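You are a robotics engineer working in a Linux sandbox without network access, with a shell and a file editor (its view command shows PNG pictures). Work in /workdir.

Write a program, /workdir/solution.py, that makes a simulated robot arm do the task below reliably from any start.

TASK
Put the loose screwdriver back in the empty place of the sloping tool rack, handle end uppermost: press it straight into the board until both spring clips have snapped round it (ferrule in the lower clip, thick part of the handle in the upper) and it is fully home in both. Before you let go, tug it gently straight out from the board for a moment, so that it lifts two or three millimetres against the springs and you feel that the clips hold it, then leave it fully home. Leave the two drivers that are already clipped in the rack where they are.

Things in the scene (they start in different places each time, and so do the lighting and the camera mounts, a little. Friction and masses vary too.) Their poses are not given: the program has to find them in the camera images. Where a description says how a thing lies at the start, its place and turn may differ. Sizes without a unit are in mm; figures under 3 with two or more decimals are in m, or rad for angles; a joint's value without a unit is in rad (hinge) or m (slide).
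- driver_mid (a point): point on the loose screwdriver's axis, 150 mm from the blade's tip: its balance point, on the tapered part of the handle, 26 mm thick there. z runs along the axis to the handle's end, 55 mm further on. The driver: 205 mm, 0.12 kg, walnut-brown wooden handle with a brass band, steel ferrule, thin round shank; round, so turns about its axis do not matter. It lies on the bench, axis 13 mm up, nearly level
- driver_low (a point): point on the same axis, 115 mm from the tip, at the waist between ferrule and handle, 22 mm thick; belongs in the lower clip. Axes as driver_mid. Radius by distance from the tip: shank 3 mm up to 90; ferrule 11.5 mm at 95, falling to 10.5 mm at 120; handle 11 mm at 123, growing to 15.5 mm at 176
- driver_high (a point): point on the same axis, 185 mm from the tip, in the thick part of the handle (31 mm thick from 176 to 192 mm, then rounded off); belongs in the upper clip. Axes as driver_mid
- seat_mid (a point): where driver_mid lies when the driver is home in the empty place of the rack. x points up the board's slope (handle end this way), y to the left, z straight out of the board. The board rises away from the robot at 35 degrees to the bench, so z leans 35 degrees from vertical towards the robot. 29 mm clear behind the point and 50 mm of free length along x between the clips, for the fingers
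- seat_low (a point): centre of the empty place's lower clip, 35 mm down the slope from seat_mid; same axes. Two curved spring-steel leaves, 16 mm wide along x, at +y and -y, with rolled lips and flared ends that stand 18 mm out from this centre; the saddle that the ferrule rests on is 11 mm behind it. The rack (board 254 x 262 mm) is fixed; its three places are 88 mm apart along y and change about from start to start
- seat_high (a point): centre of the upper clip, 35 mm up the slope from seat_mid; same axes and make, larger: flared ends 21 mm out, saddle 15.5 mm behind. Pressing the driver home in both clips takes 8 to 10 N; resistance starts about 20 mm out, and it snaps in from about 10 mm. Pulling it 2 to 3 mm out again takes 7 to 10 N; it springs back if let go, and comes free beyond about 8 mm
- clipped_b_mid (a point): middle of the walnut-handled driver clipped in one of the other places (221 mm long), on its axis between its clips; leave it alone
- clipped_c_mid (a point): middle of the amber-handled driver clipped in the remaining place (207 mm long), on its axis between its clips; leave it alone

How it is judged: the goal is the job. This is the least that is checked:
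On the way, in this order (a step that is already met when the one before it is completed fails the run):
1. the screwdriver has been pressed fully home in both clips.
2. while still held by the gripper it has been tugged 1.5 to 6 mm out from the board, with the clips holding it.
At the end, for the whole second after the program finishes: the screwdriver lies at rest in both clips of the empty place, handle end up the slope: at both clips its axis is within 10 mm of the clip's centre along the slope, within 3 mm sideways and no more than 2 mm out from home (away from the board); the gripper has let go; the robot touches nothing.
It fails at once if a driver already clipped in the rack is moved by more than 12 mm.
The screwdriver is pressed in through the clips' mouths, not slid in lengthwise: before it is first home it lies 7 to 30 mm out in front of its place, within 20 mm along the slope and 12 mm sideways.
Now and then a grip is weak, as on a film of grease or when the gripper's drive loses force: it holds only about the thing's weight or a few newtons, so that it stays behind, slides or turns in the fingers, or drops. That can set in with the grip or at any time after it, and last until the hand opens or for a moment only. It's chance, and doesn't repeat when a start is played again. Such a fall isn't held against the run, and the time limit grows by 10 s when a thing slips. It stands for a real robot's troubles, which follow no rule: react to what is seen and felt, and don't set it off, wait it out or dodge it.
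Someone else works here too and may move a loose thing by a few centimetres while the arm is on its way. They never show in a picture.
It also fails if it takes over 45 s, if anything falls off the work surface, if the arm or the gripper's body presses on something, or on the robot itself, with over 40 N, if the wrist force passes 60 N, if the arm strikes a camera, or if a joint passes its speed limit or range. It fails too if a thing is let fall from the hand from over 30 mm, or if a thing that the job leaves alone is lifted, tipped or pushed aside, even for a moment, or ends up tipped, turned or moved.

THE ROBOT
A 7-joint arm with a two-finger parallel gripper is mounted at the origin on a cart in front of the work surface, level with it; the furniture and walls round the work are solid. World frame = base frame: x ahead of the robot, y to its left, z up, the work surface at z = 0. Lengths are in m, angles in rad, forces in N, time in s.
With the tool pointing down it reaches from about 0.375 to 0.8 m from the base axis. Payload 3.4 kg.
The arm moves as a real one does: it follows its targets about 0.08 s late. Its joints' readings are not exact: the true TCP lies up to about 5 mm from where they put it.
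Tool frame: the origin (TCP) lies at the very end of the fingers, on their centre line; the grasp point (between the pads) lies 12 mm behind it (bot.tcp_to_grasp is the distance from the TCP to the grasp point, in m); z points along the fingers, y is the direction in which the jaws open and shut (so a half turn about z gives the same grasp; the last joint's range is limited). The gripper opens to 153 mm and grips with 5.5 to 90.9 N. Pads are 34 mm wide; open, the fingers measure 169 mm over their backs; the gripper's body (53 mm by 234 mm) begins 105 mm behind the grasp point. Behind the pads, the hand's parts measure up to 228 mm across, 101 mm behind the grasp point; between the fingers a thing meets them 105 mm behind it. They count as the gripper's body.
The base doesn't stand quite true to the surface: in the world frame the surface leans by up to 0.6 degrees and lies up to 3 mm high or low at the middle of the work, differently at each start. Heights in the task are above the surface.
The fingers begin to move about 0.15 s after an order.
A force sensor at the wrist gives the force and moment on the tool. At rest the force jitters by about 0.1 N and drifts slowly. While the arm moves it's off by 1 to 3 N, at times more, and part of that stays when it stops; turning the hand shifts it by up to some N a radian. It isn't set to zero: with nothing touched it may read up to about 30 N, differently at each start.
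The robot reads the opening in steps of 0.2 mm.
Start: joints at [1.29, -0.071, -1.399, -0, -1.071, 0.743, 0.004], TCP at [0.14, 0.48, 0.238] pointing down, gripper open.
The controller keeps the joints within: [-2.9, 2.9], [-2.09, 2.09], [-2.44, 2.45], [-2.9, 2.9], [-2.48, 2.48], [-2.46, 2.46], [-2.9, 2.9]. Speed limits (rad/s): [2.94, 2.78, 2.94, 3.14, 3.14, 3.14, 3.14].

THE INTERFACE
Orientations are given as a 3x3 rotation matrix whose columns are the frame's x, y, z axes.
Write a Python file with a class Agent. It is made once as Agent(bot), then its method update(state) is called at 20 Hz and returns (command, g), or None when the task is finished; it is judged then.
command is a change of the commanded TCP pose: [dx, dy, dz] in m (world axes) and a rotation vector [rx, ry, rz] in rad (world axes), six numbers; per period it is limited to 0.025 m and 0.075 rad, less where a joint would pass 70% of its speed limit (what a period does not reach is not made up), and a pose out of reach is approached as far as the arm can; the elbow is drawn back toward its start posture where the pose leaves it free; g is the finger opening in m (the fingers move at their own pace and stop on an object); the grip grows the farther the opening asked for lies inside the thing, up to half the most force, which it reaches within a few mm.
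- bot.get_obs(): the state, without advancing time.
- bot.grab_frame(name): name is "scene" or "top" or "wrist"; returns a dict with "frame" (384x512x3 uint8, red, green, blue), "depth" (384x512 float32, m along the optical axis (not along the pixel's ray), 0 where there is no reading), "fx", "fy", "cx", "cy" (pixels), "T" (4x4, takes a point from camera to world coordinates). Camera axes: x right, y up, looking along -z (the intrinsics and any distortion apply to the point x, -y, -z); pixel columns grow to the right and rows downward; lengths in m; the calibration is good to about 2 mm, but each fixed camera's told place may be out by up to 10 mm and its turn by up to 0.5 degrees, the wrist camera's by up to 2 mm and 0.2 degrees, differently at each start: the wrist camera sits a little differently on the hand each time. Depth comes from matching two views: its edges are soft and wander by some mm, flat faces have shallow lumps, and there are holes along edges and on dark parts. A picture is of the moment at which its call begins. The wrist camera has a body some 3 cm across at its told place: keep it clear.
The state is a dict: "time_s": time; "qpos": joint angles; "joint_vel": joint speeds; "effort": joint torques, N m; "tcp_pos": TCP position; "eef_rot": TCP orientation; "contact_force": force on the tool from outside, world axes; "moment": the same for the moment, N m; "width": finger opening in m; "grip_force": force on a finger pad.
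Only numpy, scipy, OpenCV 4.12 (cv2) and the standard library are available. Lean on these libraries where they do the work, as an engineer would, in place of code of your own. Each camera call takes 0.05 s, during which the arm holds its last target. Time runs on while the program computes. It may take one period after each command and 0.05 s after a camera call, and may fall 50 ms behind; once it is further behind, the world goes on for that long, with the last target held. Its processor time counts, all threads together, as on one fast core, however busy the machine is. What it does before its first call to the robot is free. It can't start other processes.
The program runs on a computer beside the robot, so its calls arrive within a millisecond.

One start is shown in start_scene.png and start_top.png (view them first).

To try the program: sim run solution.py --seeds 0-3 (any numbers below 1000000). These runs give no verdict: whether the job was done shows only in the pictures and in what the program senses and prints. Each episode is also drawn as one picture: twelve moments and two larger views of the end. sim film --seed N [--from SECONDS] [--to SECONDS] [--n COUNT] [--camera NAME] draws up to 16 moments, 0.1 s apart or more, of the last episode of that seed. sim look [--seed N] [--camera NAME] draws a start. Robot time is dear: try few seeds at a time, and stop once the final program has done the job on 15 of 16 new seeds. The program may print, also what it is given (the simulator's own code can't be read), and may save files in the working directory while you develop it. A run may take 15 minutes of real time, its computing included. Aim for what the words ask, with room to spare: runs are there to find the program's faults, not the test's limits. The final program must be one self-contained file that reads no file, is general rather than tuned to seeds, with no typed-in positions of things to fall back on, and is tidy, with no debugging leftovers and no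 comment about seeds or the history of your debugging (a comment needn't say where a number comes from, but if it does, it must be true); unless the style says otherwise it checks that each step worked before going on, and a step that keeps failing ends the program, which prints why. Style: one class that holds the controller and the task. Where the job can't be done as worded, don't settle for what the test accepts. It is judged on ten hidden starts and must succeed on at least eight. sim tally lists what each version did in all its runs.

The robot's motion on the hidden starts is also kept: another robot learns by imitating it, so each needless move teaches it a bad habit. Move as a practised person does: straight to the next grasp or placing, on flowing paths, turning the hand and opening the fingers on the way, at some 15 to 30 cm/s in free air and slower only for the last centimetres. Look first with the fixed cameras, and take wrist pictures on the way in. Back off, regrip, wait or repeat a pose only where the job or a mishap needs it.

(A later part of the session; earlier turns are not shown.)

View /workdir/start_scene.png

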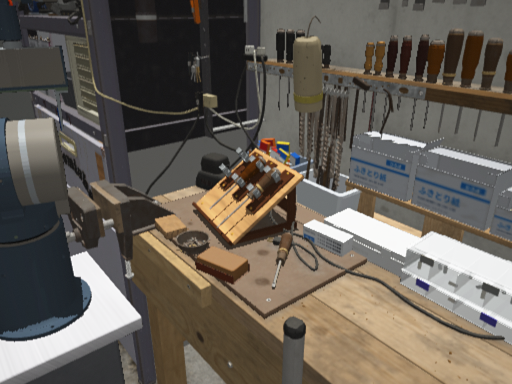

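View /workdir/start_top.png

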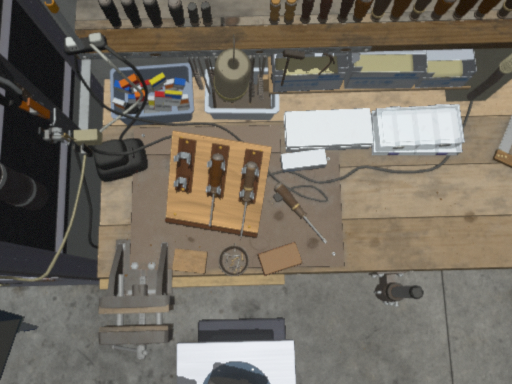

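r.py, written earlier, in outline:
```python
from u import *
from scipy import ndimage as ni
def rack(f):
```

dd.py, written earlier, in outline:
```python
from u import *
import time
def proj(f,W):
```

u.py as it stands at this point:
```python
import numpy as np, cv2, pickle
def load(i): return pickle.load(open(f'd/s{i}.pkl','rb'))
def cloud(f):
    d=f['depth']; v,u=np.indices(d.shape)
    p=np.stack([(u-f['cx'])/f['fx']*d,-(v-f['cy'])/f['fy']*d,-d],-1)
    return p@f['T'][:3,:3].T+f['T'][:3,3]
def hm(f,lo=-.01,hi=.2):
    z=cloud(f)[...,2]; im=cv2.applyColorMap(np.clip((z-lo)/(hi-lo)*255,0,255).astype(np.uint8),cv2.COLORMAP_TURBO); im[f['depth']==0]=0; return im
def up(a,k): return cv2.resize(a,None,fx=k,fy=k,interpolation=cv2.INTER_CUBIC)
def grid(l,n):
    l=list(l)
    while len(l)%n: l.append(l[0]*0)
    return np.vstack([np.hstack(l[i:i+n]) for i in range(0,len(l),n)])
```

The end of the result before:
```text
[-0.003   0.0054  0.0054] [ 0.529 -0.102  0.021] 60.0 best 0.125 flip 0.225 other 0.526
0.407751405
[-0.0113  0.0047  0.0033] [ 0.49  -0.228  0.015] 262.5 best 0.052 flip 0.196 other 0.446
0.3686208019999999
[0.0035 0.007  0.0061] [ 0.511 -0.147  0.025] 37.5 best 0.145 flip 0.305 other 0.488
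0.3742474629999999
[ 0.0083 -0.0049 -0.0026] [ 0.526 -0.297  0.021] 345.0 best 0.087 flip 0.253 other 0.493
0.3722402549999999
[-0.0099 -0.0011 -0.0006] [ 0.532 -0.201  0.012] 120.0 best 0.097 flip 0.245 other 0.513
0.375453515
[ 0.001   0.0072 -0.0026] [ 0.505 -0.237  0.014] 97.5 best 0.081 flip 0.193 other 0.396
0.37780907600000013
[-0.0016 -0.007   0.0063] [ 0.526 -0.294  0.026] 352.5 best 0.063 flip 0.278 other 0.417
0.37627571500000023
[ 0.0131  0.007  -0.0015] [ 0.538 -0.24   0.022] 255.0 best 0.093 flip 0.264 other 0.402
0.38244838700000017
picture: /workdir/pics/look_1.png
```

```bash
cd /workdir; { echo "import numpy as np, cv2, pickle"; sed -n '/^def cloud/,/^    return p/p' u.py; sed -n '2,/^    return c,R/p' r.py; sed -n '2,/^    return W/p' dd.py; cat <<'E'
from scipy.spatial.transform import Rotation as Ro
def hand(yaw,tilt=0): return Ro.from_euler('ZY',[yaw,-tilt]).as_matrix()@np.diag([-1,1,-1.])
class Agent:
    def __init__(s,bot): s.bot=bot; s.g=s.run(); s.log=[]; s.fr=[]
    def update(s,st):
        s.st=st; r=next(s.g,None); s.log.append((st,s.p.copy(),s.R.copy()))
        if r is None: pickle.dump((s.log,s.fr,s.info),open('d/e%d.pkl'%round(np.degrees(s.info[3])),'wb'))
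        return r
    def move(s,p,a,T,via=None,tag=''):
        p0=s.p.copy(); a0=s.a.copy(); a=np.array(a); via=(p0+p)/2 if via is None else np.array(via); n=int(T*20)
        for i in range(1,n+6):
            t=min(i/n,1); t=t*t*(3-2*t); q=(1-t)**2*p0+2*t*(1-t)*via+t*t*p; s.a=a0+(a-a0)*t; R=hand(*s.a)
            c=np.r_[q-s.p,Ro.from_matrix(R@s.R.T).as_rotvec()]; s.p=q; s.R=R
            if i in(n//2,n*3//4): s.snap(tag+'m')
            yield c,.06
        s.snap(tag)
    def snap(s,tag):
        o=s.bot.get_obs(); f=s.bot.grab_frame('wrist'); f['st']=o; f['tag']=tag; s.fr.append(f)
    def run(s):
        s.p=s.st['tcp_pos'].copy(); s.R=s.st['eef_rot'].copy(); s.a=np.array([np.arctan2(-s.R[1,0],-s.R[0,0]),0])
        f=s.bot.grab_frame('top'); c,R=rack(f); d,y=driver(f); y=(y+np.pi)%(2*np.pi)-np.pi
        L=(cloud(f)-c)@R; hs=[np.median(L[(abs(L[...,0]-.025)<.015)&(abs(L[...,1]-k)<.01)&(L[...,2]>-.01)&(L[...,2]<.07)][:,2]) for k in(-.088,0,.088)]
        k=(np.argmin(hs)-1)*.088; s.info=(c,R,d,y,k); ry=np.arctan2(R[1,0],R[0,0]); t=np.radians(35)
        yield from s.move(c+R@[.025,k,.16],[ry,t],3,[.42,.3,.28],'r1')
        yield from s.move(c+R@[.025,k,.08],[ry,t],1,None,'r2')
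        yield from s.move(d+[0,0,.12],[y,0],3,d+[-.03,0,.3],'d1')
        yield from s.move(d+[0,0,.05],[y,0],1,None,'d2')
E
} > ex.py; sim run ex.py --seeds 0-1; sim run ex.py --seeds 4; ls d pics
```

```text
seed 0: ran (11.31 s, 0.36 s of it while the program computed)
  peaks (forces smoothed over 0.04 s; joint_speed as a share of its limit): {'wrist_N': 2.46, 'joint_speed': 0.41}
  printed:
    [0.622 0.093 0.098] [ 35.2 -11.3] [0.25  0.255] 1.2
    [-0.003   0.0054  0.0054] [ 0.529 -0.102  0.021] 60.0 best 0.125 flip 0.225 other 0.526
seed 1: ran (11.33 s, 0.38 s of it while the program computed)
  peaks (forces smoothed over 0.04 s; joint_speed as a share of its limit): {'wrist_N': 2.28, 'joint_speed': 0.2}
  printed:
    [0.577 0.1   0.096] [34.8 11.4] [0.238 0.259] 0.4
    [-0.0113  0.0047  0.0033] [ 0.49  -0.228  0.015] 262.5 best 0.052 flip 0.196 other 0.446
seed 0 drawn, picture: /workdir/pics/film_10_0.png
seed 1 drawn, picture: /workdir/pics/film_10_1.png
2 run
seed 4: ran (11.32 s, 0.38 s of it while the program computed)
  peaks (forces smoothed over 0.04 s; joint_speed as a share of its limit): {'wrist_N': 2.38, 'joint_speed': 0.68}
  printed:
    [0.578 0.025 0.092] [ 34.7 -10. ] [0.227 0.259] 0.7
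    [-0.0099 -0.0011 -0.0006] [ 0.532 -0.201  0.012] 120.0 best 0.097 flip 0.245 other 0.513
seed 4 drawn, picture: /workdir/pics/film_11_4.png
1 run
d:
e-97.pkl
e120.pkl
e60.pkl
s0.pkl
s1.pkl
s2.pkl
s3.pkl
s4.pkl
s5.pkl
s6.pkl
s7.pkl

pics:
film_10_0.png
film_10_1.png
film_11_4.png
look_1.png
```

```bash
cd /workdir; python3 -c "
from u import *
from r import ortho
o=[];o2=[]
for n in ('60','-97','120'):
    log,fr,info=pickle.load(open(f'd/e{n}.pkl','rb'))
    o+=[fr[i]['frame'][...,::-1] for i in (2,5,8,11)]
    c,R,d,y,k=info
    o2+=ortho(fr[2],c,R,res=.0006)
    o2+=ortho(fr[8],d*[1,1,0],np.eye(3),res=.0006)
cv2.imwrite('a.png',grid(o,4));cv2.imwrite('b.png',grid(o2,4))
np.set_printoptions(suppress=True,linewidth=200,precision=2)
from scipy.spatial.transform import Rotation as Ro
for st,p,R in log[::4]: print(round(st['time_s'],2),st['qpos'],(st['tcp_pos']-p)*1e3,np.degrees(Ro.from_matrix(st['eef_rot']@R.T).as_rotvec()),st['contact_force'],st['moment'],st['width'])
for f in fr: print((f['T'][:3,3]-f['st']['tcp_pos'])@f['st']['eef_rot']*1e3, np.degrees(Ro.from_matrix(f['st']['eef_rot'].T@f['T'][:3,:3]).as_rotvec()))
"
```

View /workdir/a.png

View /workdir/b.png

View /workdir/pics/film_11_4.png

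```text
0.0 [ 1.29 -0.07 -1.4   0.   -1.07  0.74  0.  ] [-0.46  0.3  -0.07] [-0.11  0.04  0.07] [-6.19 -0.6  -1.82] [-0.03  0.18  0.08] 0.15283
0.62 [ 1.28 -0.08 -1.4   0.   -1.07  0.74  0.  ] [-8.57  6.08 -1.07] [-0.45  0.15  1.3 ] [-6.34 -0.14 -1.9 ] [0.   0.23 0.07] 0.148025
0.82 [ 1.25 -0.11 -1.43 -0.   -1.08  0.72  0.01] [-15.32  10.52  -1.74] [-0.86  0.33  2.36] [-5.54 -0.88 -0.41] [-0.04  0.23  0.07] 0.10695
1.02 [ 1.19 -0.17 -1.47 -0.   -1.1   0.69  0.02] [-19.96  14.03  -1.9 ] [-1.15  0.53  3.21] [-6.76 -0.09 -1.56] [-0.08  0.23  0.08] 0.064945
1.23 [ 1.1  -0.24 -1.53 -0.   -1.11  0.65  0.03] [-23.41  17.08  -1.83] [-1.35  0.8   3.94] [-5.83 -0.24 -1.94] [-0.13  0.26  0.09] 0.06014
1.43 [ 1.01 -0.31 -1.58 -0.01 -1.13  0.6   0.05] [-25.14  19.28  -1.36] [-1.43  1.09  4.49] [-4.38 -0.72 -2.58] [-0.18  0.29  0.09] 0.059985
1.62 [ 0.9  -0.38 -1.64 -0.02 -1.14  0.56  0.08] [-25.28  20.66  -0.52] [-1.37  1.38  4.84] [-6.51 -1.37 -1.83] [-0.24  0.35  0.1 ] 0.059985
1.82 [ 0.81 -0.45 -1.69 -0.03 -1.14  0.51  0.12] [-24.13  21.22   0.53] [-1.2   1.62  5.  ] [-5.16 -0.11 -2.31] [-0.26  0.45  0.09] 0.059985
2.08 [ 0.73 -0.5  -1.74 -0.06 -1.14  0.45  0.18] [-23.12  22.6    1.48] [-0.9   1.88  5.11] [-5.71  2.2  -0.5 ] [-0.11  0.6   0.14] 0.059985
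2.27 [ 0.66 -0.55 -1.79 -0.1  -1.13  0.4   0.26] [-20.14  21.04   2.26] [-0.69  1.93  4.93] [-7.05  0.35 -2.8 ] [-0.23  0.66  0.1 ] 0.059985
2.48 [ 0.63 -0.58 -1.84 -0.15 -1.12  0.35  0.36] [-16.94  19.22   2.94] [-0.39  1.87  4.55] [-5.85 -0.56 -1.59] [-0.16  0.74  0.08] 0.059985
2.67 [ 0.61 -0.6  -1.89 -0.22 -1.11  0.31  0.47] [-13.66  16.92   3.28] [-0.14  1.69  4.03] [-5.54  0.55 -1.03] [-0.1   0.82  0.06] 0.059985
2.92 [ 0.61 -0.61 -1.93 -0.29 -1.1   0.28  0.59] [-9.8  14.3   4.14] [0.11 1.34 3.28] [-5.35  2.3  -0.17] [-0.03  0.84  0.06] 0.059985
3.12 [ 0.62 -0.61 -1.96 -0.36 -1.08  0.27  0.69] [-7.1   9.61  2.58] [0.09 1.03 2.37] [-6.    2.09 -1.92] [0.05 0.94 0.04] 0.059985
3.33 [ 0.63 -0.61 -1.98 -0.41 -1.08  0.26  0.77] [-3.84  5.11  2.09] [0.08 0.53 1.3 ] [-4.85  0.28 -1.6 ] [0.1  0.93 0.03] 0.059985
3.52 [ 0.63 -0.61 -1.99 -0.44 -1.07  0.25  0.82] [-0.59  0.53  0.69] [-0.02  0.03  0.15] [-5.95  0.91 -2.43] [0.13 0.95 0.03] 0.059985
3.73 [ 0.63 -0.6  -1.99 -0.44 -1.07  0.25  0.82] [-0.02  0.31  0.5 ] [ 0.01 -0.05 -0.03] [-5.64  1.07 -2.2 ] [0.17 0.97 0.04] 0.059985
3.98 [ 0.63 -0.6  -1.99 -0.44 -1.07  0.25  0.82] [-3.4   1.83  7.35] [ 0.05 -0.18  0.04] [-6.62  0.68 -1.87] [0.16 0.98 0.05] 0.059985
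4.17 [ 0.61 -0.58 -2.   -0.44 -1.05  0.24  0.82] [-6.67  2.52 12.87] [ 0.04 -0.21  0.06] [-6.3  -0.81 -1.89] [0.14 0.97 0.03] 0.059985
4.42 [ 0.58 -0.54 -2.02 -0.43 -1.02  0.21  0.81] [-8.52  0.38  9.85] [-0.17  0.14 -0.1 ] [-6.44  0.31 -2.2 ] [0.13 1.04 0.01] 0.059985
4.67 [ 0.55 -0.5  -2.03 -0.43 -0.98  0.18  0.81] [-5.43  0.02  5.94] [-0.13  0.12 -0.1 ] [-5.48  0.78 -3.57] [0.12 1.05 0.  ] 0.059985
4.88 [ 0.54 -0.47 -2.04 -0.43 -0.96  0.17  0.81] [-1.65  0.83  3.82] [-0.01 -0.1   0.  ] [-4.87  1.93 -1.75] [0.15 0.95 0.04] 0.059985
5.08 [ 0.53 -0.47 -2.04 -0.43 -0.96  0.16  0.81] [-0.07 -0.07 -0.27] [-0.06  0.01 -0.04] [-6.08  1.62 -2.68] [0.16 0.98 0.05] 0.059985
5.33 [ 0.53 -0.47 -2.04 -0.43 -0.96  0.16  0.8 ] [ 1.16  5.07 -1.  ] [-0.1  -0.32 -0.76] [-6.1   1.37 -2.7 ] [0.17 1.   0.04] 0.059985
5.53 [ 0.48 -0.49 -2.04 -0.37 -0.97  0.15  0.69] [ 2.62 16.91 -5.52] [-0.22 -0.76 -2.27] [-5.99  1.77 -4.15] [0.16 0.98 0.08] 0.059985
5.72 [ 0.34 -0.55 -2.03 -0.23 -0.99  0.13  0.42] [ 3.07 23.33 -8.4 ] [-0.16 -1.15 -3.9 ] [-5.56  0.64 -1.3 ] [0.07 0.95 0.09] 0.059985
5.92 [ 0.11 -0.57 -1.99 -0.01 -1.02  0.15  0.02] [ 4.55 26.99 -7.33] [ 0.17 -1.71 -5.41] [-6.86 -0.42 -3.41] [-0.06  0.92  0.09] 0.059985
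6.12 [-0.15 -0.52 -1.92  0.19 -1.04  0.24 -0.4 ] [ 5.22 26.4  -4.8 ] [ 0.54 -2.09 -6.84] [-7.08  0.01 -3.37] [-0.18  0.83  0.1 ] 0.059985
6.33 [-0.34 -0.41 -1.8   0.31 -1.05  0.38 -0.77] [ 4.91 24.23 -2.81] [ 0.94 -2.1  -7.81] [-7.45  0.42 -2.91] [-0.32  0.72  0.09] 0.059985
6.53 [-0.45 -0.26 -1.65  0.35 -1.04  0.52 -1.07] [ 3.86 22.05  0.07] [ 1.38 -1.85 -8.23] [-5.23 -0.01 -2.36] [-0.38  0.6   0.11] 0.059985
6.78 [-0.5  -0.09 -1.48  0.32 -1.03  0.65 -1.35] [ 5.49 13.16  4.29] [ 1.43 -1.35 -7.07] [-4.9  -1.59 -3.11] [-0.55  0.27  0.02] 0.059985
6.97 [-0.5   0.01 -1.38  0.27 -1.01  0.73 -1.56] [ 1.49 16.36  7.64] [ 2.05 -1.08 -8.08] [-4.18 -1.23 -1.33] [-0.44  0.34  0.11] 0.059985
7.17 [-0.49  0.1  -1.3   0.21 -0.99  0.79 -1.77] [ 2.06 10.51 11.39] [ 2.05 -0.7  -7.74] [-6.21 -1.34 -1.56] [-0.37  0.21  0.09] 0.059985
7.38 [-0.46  0.14 -1.28  0.14 -0.98  0.8  -1.96] [ 0.55  7.22 13.12] [ 1.94 -0.18 -6.99] [-6.44 -1.95 -2.59] [-0.29  0.15  0.09] 0.059985
7.62 [-0.42  0.16 -1.29  0.09 -0.96  0.78 -2.13] [-0.64  5.04 12.96] [ 1.66  0.22 -5.57] [-5.63  0.22 -0.95] [-0.14  0.14  0.07] 0.059985
7.83 [-0.4   0.16 -1.33  0.05 -0.95  0.74 -2.27] [-0.44  1.91 12.89] [ 1.28  0.28 -4.71] [-4.89 -1.57 -2.1 ] [-0.14  0.1   0.06] 0.059985
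8.03 [-0.37  0.16 -1.37  0.02 -0.94  0.69 -2.37] [-1.06  1.42  8.51] [ 0.91  0.38 -3.13] [-5.47 -0.59 -1.39] [-0.09  0.11  0.05] 0.059985
8.22 [-0.36  0.15 -1.4   0.01 -0.93  0.66 -2.43] [-0.61  1.04  3.75] [ 0.45  0.21 -1.27] [-4.7  -0.71 -1.85] [-0.03  0.11  0.03] 0.059985
8.43 [-0.36  0.15 -1.41  0.   -0.93  0.65 -2.45] [-0.05  0.65  0.57] [ 0.12  0.05 -0.04] [-5.62 -0.73 -1.78] [-0.04  0.12  0.03] 0.059985
8.68 [-0.36  0.15 -1.41  0.   -0.93  0.65 -2.45] [0.49 0.23 3.02] [ 0.06 -0.02 -0.01] [-5.39 -1.03 -1.85] [-0.06  0.13  0.04] 0.059985
8.88 [-0.36  0.15 -1.42  0.   -0.93  0.65 -2.45] [ 1.83 -0.37 12.17] [-0.02 -0.22 -0.01] [-4.96 -1.16 -0.92] [-0.05  0.11  0.03] 0.059985
9.07 [-0.36  0.16 -1.44  0.   -0.92  0.62 -2.45] [ 0.01  0.31 13.23] [ 0.07  0.04 -0.01] [-5.35 -1.13 -0.81] [-0.05  0.13  0.03] 0.059985
9.32 [-0.36  0.17 -1.47  0.   -0.91  0.6  -2.45] [ 1.09  0.05 13.46] [ 0.03 -0.09 -0.  ] [-4.74 -0.89 -0.34] [-0.07  0.08  0.04] 0.059985
9.57 [-0.36  0.19 -1.49  0.   -0.89  0.57 -2.45] [-0.22  0.54  7.23] [ 0.09  0.09 -0.01] [-4.81 -1.34 -0.63] [-0.06  0.1   0.03] 0.059985
9.78 [-0.36  0.19 -1.5   0.   -0.89  0.56 -2.45] [-0.43  0.63  0.28] [ 0.1   0.12 -0.  ] [-5.19 -1.17 -2.07] [-0.05  0.14  0.03] 0.059985
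9.97 [-0.36  0.19 -1.5   0.   -0.89  0.56 -2.45] [-0.15  0.51  0.08] [ 0.09  0.09 -0.  ] [-5.11 -1.15 -1.55] [-0.05  0.12  0.04] 0.059985
[ -84.88  -13.69 -206.45] [ 119.31 -119.32  -15.63]
[ -84.89  -13.69 -206.47] [ 119.31 -119.32  -15.63]
[ -84.88  -13.68 -206.46] [ 119.3  -119.32  -15.63]
[ -84.88  -13.7  -206.46] [ 119.31 -119.32  -15.63]
[ -84.89  -13.69 -206.46] [ 119.31 -119.32  -15.63]
[ -84.88  -13.69 -206.46] [ 119.31 -119.32  -15.63]
[ -84.88  -13.7  -206.47] [ 119.31 -119.32  -15.63]
[ -84.88  -13.69 -206.45] [ 119.31 -119.32  -15.63]
[ -84.88  -13.7  -206.46] [ 119.31 -119.32  -15.63]
[ -84.89  -13.7  -206.47] [ 119.3  -119.32  -15.63]
[ -84.87  -13.69 -206.46] [ 119.31 -119.32  -15.63]
[ -84.89  -13.7  -206.48] [ 119.31 -119.32  -15.63]
```

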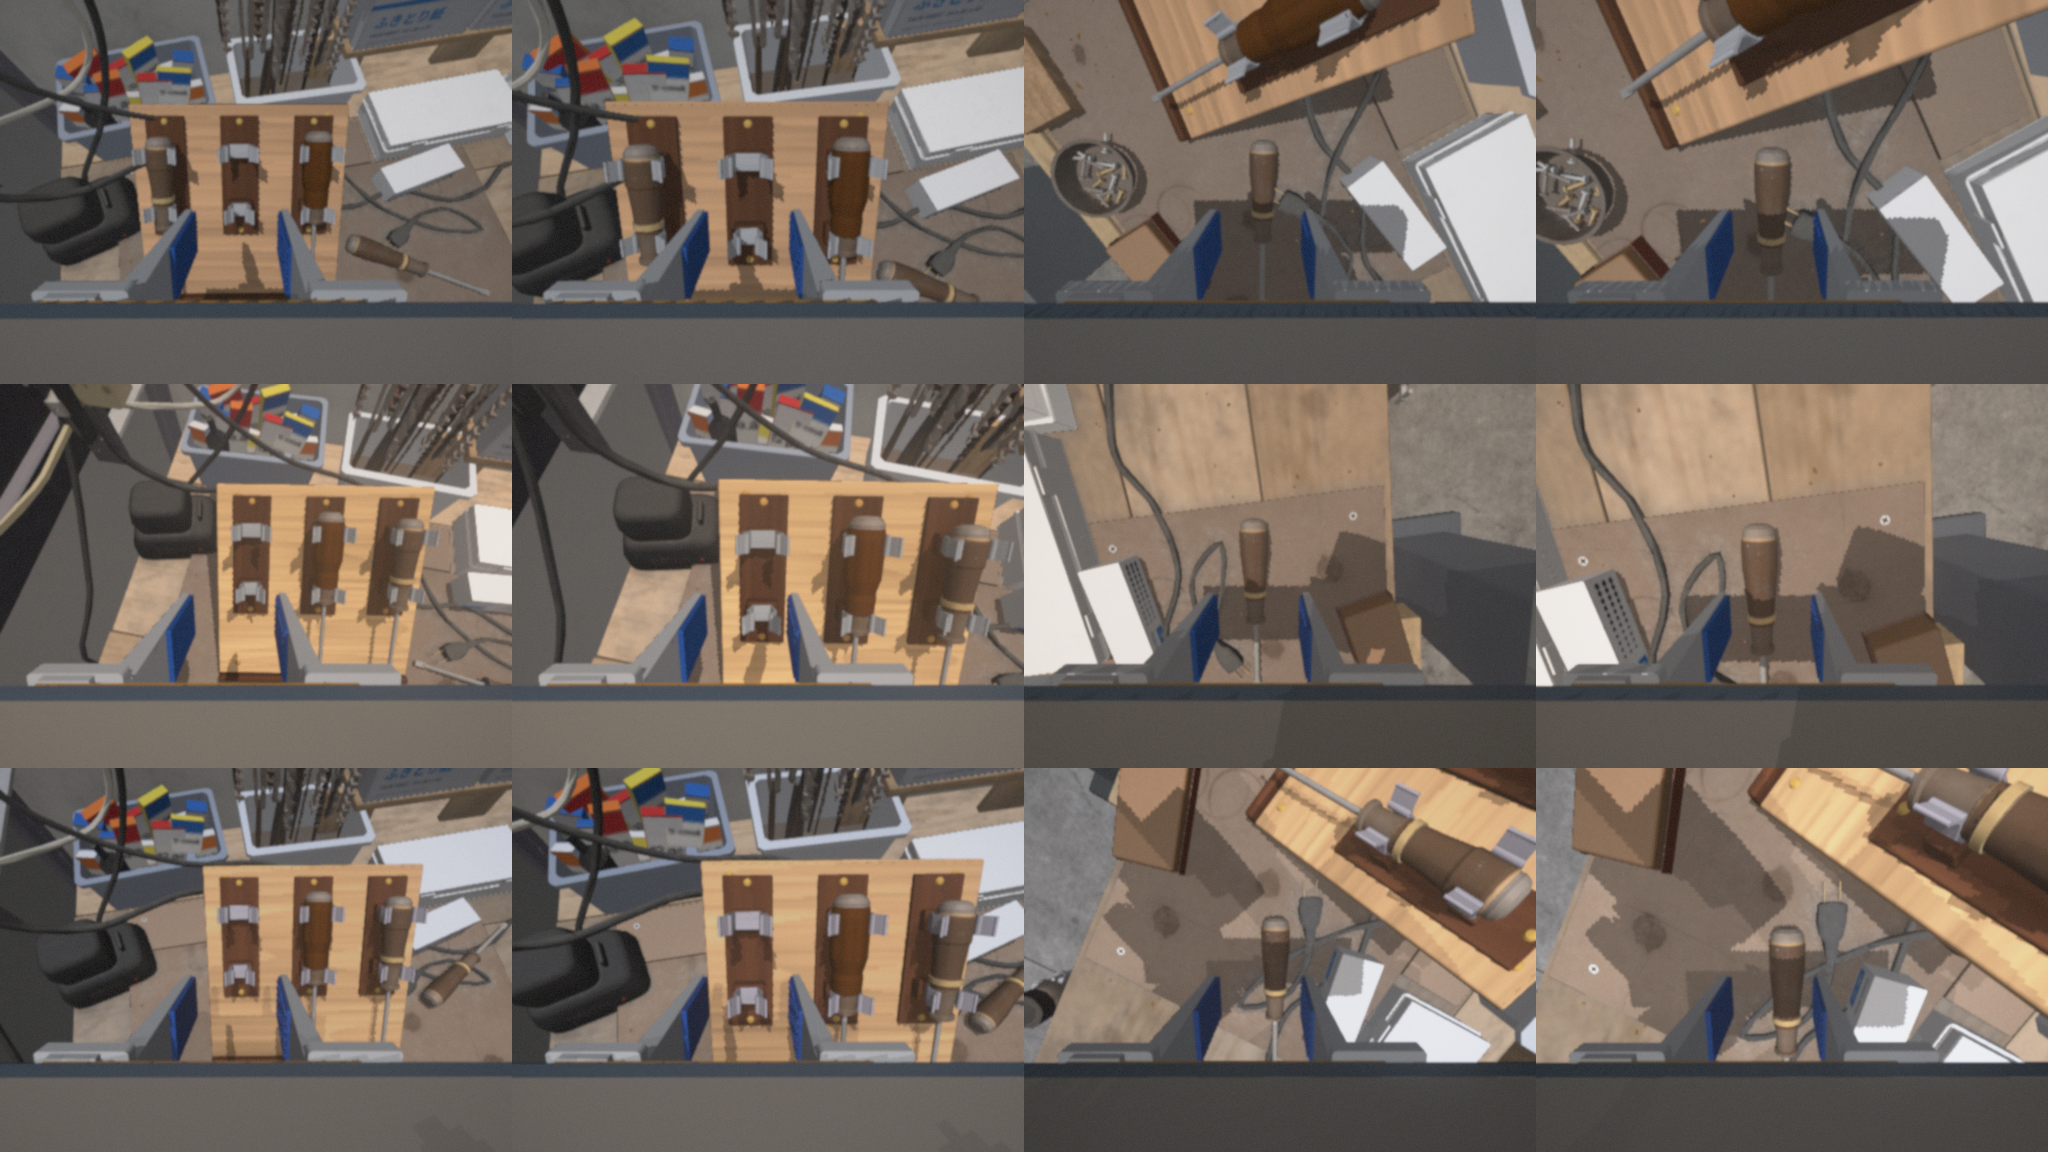

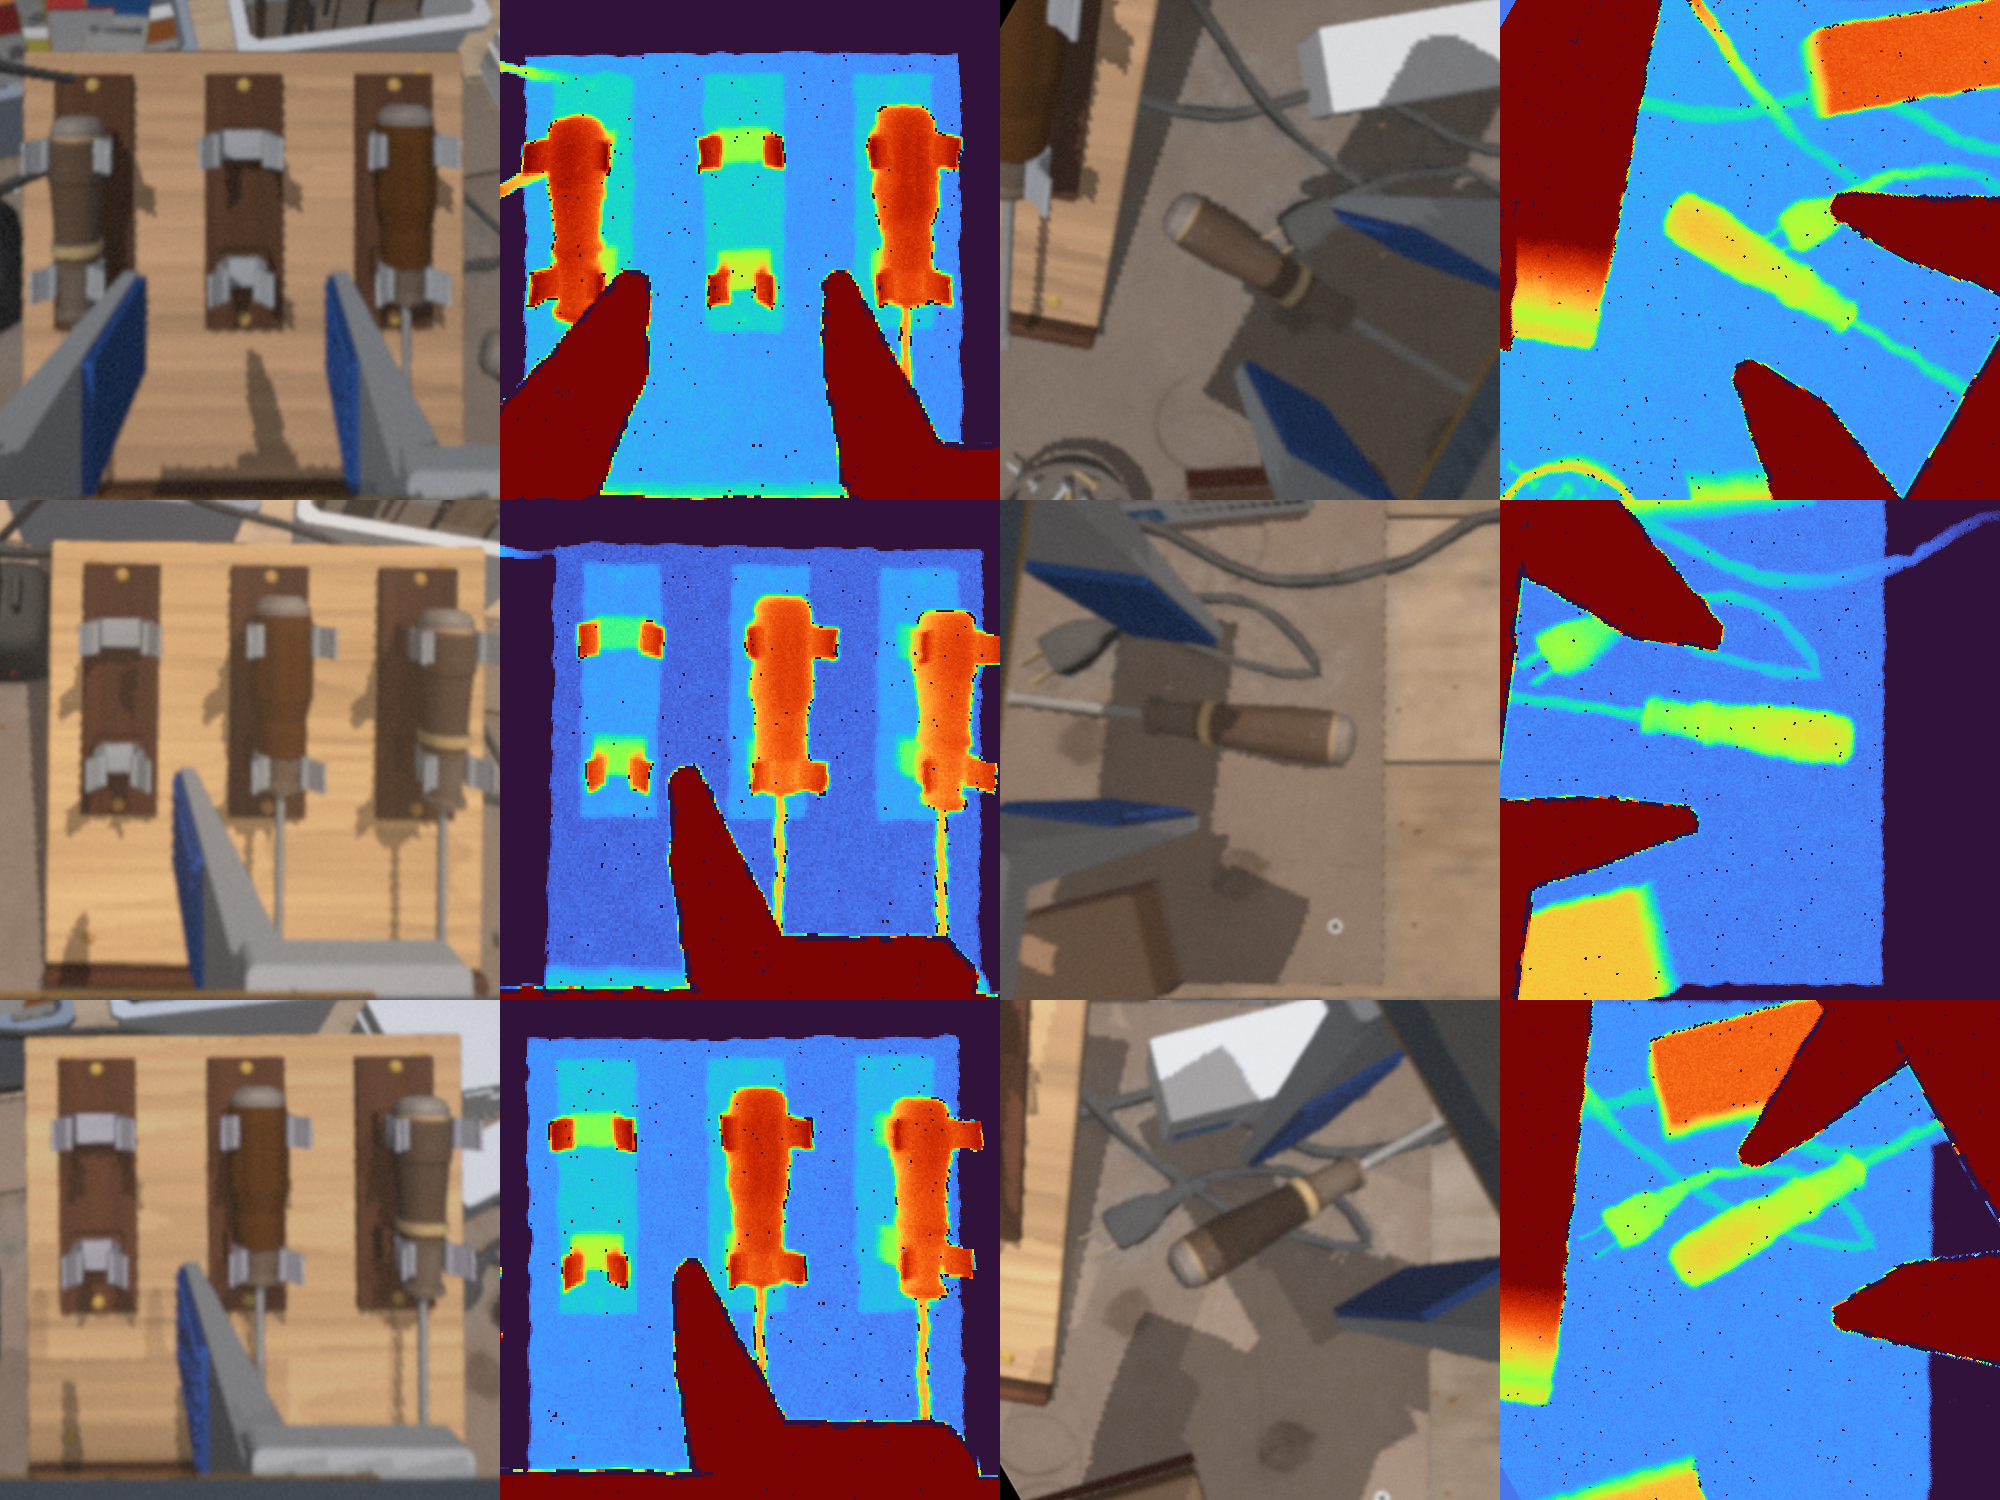

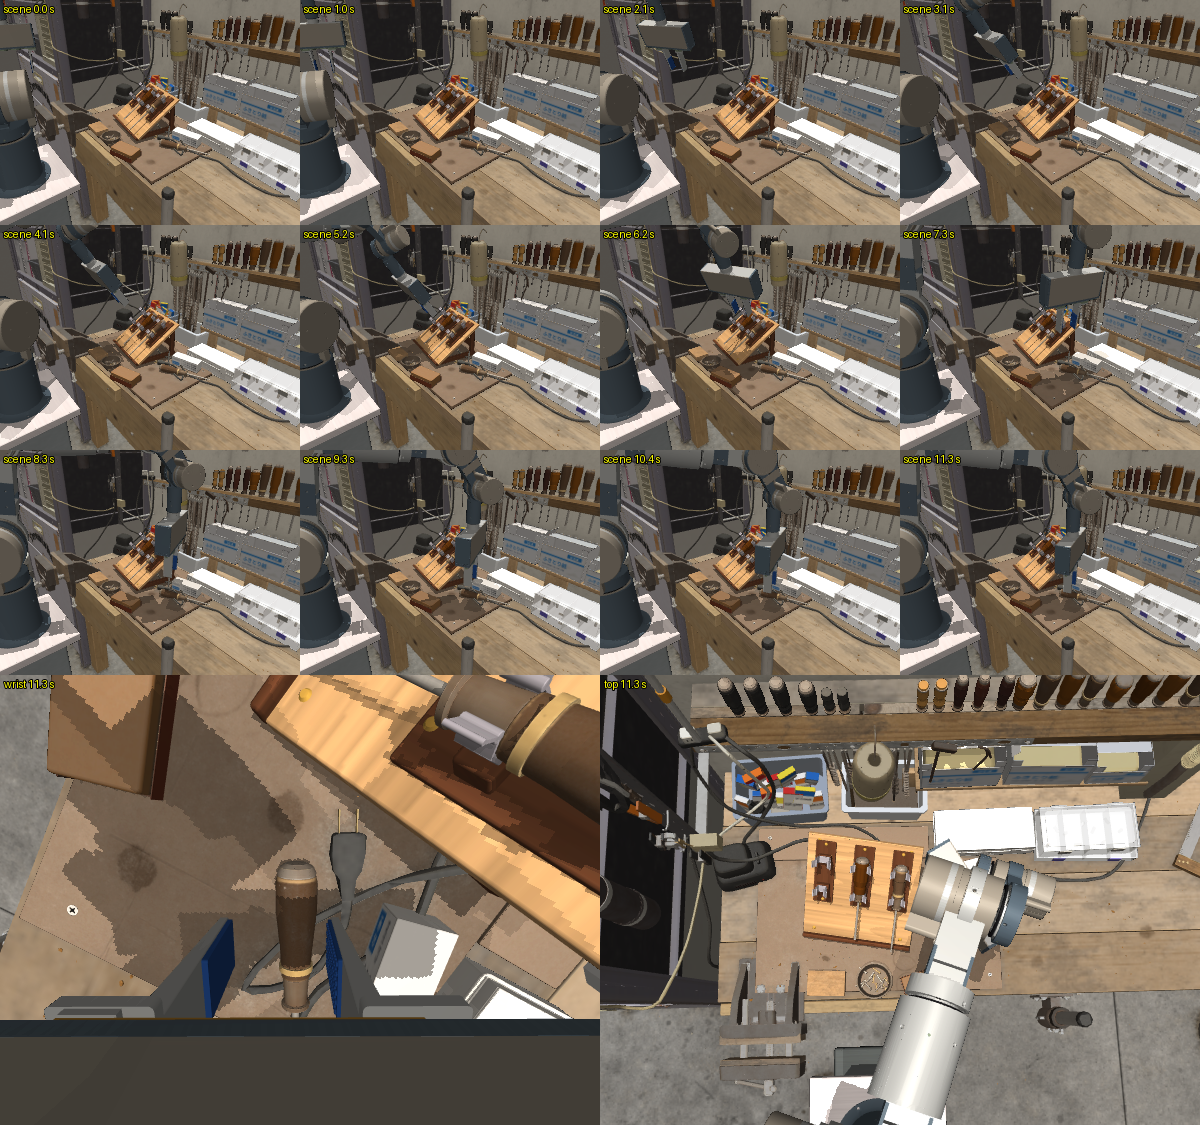

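```bash
cd /workdir; cat > m.py <<'E'
from u import *
from dd import proj
from scipy.optimize import least_squares
from scipy.spatial.transform import Rotation as Ro
from scipy.special import expit
import time
np.set_printoptions(suppress=True,linewidth=200,precision=2)
def fit(f,c,R):
    P=cloud(f)[f['depth']>0]; C=f['frame'][f['depth']>0].astype(float)
    for tol in (.012,.003,.002):
        L=(P-c)@R; dy=abs((L[:,1]+.044)%.088-.044)
        k=(abs(L[:,0])<.115)&(abs(L[:,1])<.12)&(abs(L[:,2])<tol)&((dy>.033)|(L[:,0]<-.06))
        m=P[k].mean(0); n=np.linalg.svd(P[k]-m,full_matrices=False)[2][2]; n*=np.sign(n[2])
        y=np.cross(n,R[:,0]); y/=np.linalg.norm(y); R=np.c_[np.cross(y,n),y,n]; c=c-n*((c-m)@n)
    L=(P-c)@R; k=(abs(L[:,0])<.125)&(abs(L[:,1])<.125)&(L[:,2]>-.002)&(L[:,2]<.008); Q=L[k]
    def res(v):
        x=Q[:,0]-v[0]; y=Q[:,1]-v[1]; x,y=x+v[2]*y,y-v[2]*x
        dy=abs((y+.044)%.088-.044)
        return (Q[:,2]-v[5]*expit((v[3]-dy)/.001)*expit((v[4]-abs(x-.035))/.001))*1e3
    v=least_squares(res,[0,0,0,.023,.075,.005],x_scale=.001,loss='soft_l1').x
    c=c+R[:,:2]@v[:2]; R=R@Ro.from_rotvec([0,0,v[2]]).as_matrix()
    print(c*1e3,np.degrees(Ro.from_matrix(R).as_euler('ZYX')),v*1e3)
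    return c,R
def scat(A,C,sz=(700,1000),s=5000):
    im=np.zeros((*sz,3),'u1'); 
    for g in range(-200,201,10):
        x=int(sz[1]/2+g*s/1e3); y=int(sz[0]/2-g*s/1e3)
        cv2.line(im,(x,0),(x,sz[0]),(50,50,50)); cv2.line(im,(0,y),(sz[1],y),(50,50,50)); cv2.putText(im,str(g),(x,10),0,.35,(255,255,255)); cv2.putText(im,str(g),(0,y),0,.35,(255,255,255))
    x=(sz[1]/2+A[:,0]*s).astype(int); y=(sz[0]/2-A[:,1]*s).astype(int); k=(x>=0)&(x<sz[1])&(y>=0)&(y<sz[0]); im[y[k],x[k]]=C[k]; return im
if __name__=='__main__':
  A=[];C=[]
  for n in ('60','-97','120'):
    log,fr,(c,R,d,y,k)=pickle.load(open(f'd/e{n}.pkl','rb')); print(c*1e3)
    for f in fr[1:6]:
        c1,R1=fit(f,c,R); L=(cloud(f)-c1)@R1-[.035,k,0]; m=(f['depth']>0)&(abs(L[...,1])<.035)&(abs(L[...,0])<.1)&(L[...,2]<.065)
        A.append(L[m]); C.append(np.clip(f['frame'][m][:,::-1]*1.8,0,255))
        Q=L[m]; Q=Q[Q[:,2]>.042]
        for q in (Q[Q[:,0]>0],Q[Q[:,0]<0]): print('     ',np.percentile(q,[2,98],axis=0).mean(0)*1e3,np.percentile(q[:,2],98)*1e3)
  A=np.vstack(A);C=np.vstack(C); h=A[:,0]>0
  cv2.imwrite('a.png',grid([scat(A[:,[0,2]],C),scat(A[A[:,2]>.04][:,:2],C[A[:,2]>.04]),scat(A[h][:,[1,2]],C[h]),scat(A[~h][:,[1,2]],C[~h])],2))
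E
python3 m.py
```

View /workdir/a.png

```text
[621.76  93.19  98.46]
[616.95  98.03  99.8 ] [-11.25 -34.9    0.91] [-3.88  3.88  0.13 22.94 75.41  6.11]
      [35.32 -1.2  48.89] 54.96389015315342
      [-35.1   -0.77  47.59] 52.601963340528854
[616.16  97.65  99.64] [-11.07 -34.94   0.78] [-4.54  3.35  2.74 23.11 75.28  6.1 ]
      [35.51 -0.38 48.86] 54.56153946477956
      [-35.04   0.06  47.69] 52.47410719523822
[616.33  97.58  99.69] [-11.19 -34.93   0.85] [-4.37  3.31  1.13 23.09 75.58  6.13]
      [35.51 -0.23 48.94] 55.232463624976646
      [-35.51   0.01  48.05] 53.16848100573293
[616.45  97.13  99.8 ] [-11.2  -34.93   0.82] [-4.14  2.89  0.92 23.08 75.24  6.13]
      [35.05  0.17 48.66] 54.83493831852513
      [-35.27   0.13  48.25] 53.60759045514189
[616.31  96.99  99.67] [-11.19 -34.93   0.79] [-4.3   2.72  1.06 23.11 75.42  6.11]
      [35.53 -0.16 48.86] 55.15269949863225
      [-48.95   8.1   50.52] 58.44939870402591
[576.51 100.29  95.67]
[579.28  90.58  94.84] [ 10.3  -34.7    0.41] [  0.18 -10.06 -15.52  23.08  75.48   6.14]
      [35.4  -0.46 48.63] 54.79896957973611
      [-35.32  -0.2   47.33] 52.41927005309233
[579.09  90.74  94.84] [ 10.28 -34.7    0.41] [  0.06  -9.87 -15.75  22.96  75.41   6.11]
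      [35.2   0.27 49.16] 54.821893980466044
      [-35.79   0.36  47.56] 52.84193853703203
[579.06  90.54  94.86] [ 10.31 -34.69   0.42] [  0.01 -10.06 -15.42  22.93  75.66   6.11]
      [35.14 -0.31 48.89] 54.94958480149823
      [-35.87  -4.51  47.98] 53.210351874419025
[579.15  90.33  94.96] [ 10.28 -34.7    0.4 ] [  0.12 -10.28 -15.84  22.89  75.5    6.09]
      [35.1   0.15 48.79] 55.0618517800153
      [-35.82   0.31  48.05] 53.52271521692374
[579.1   89.88  94.91] [ 10.34 -34.74   0.34] [ -0.03 -10.72 -14.97  23.18  75.73   6.05]
      [35.44 -0.06 48.98] 55.29112991799763
      [-34.87  -2.21  48.09] 53.718298909444094
[577.86  25.24  92.05]
[582.12  28.36  97.05] [ -9.45 -34.66   0.21] [ 5.86  3.83  7.63 22.98 75.23  6.17]
      [35.05 -0.59 48.63] 54.659600131792075
      [-35.49  -0.42  47.59] 52.64116243155967
[581.36  27.62  96.84] [ -9.41 -34.64   0.16] [ 5.22  2.97  8.12 23.03 75.33  6.14]
      [35.43  0.88 48.85] 54.801380523892945
      [-35.34  -0.06  47.86] 53.273606846643005
[581.46  27.25  96.95] [ -9.3  -34.64   0.11] [ 5.42  2.62  9.67 23.1  75.22  6.16]
      [35.62  0.47 48.54] 54.55186545078822
      [-35.39   0.84  48.23] 53.50734860726111
[581.64  27.1   97.08] [ -9.41 -34.67   0.17] [ 5.66  2.5   8.21 22.95 75.24  6.13]
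      [35.14  0.33 49.33] 55.31970490508697
      [-35.82   0.37  48.12] 53.24225896917016
[581.61  27.07  97.05] [ -9.53 -34.67   0.21] [ 5.62  2.47  6.46 23.07 75.49  6.14]
      [35.28  0.66 49.68] 55.29763729422781
      [-32.73  -0.42  50.75] 59.09919192345821
```

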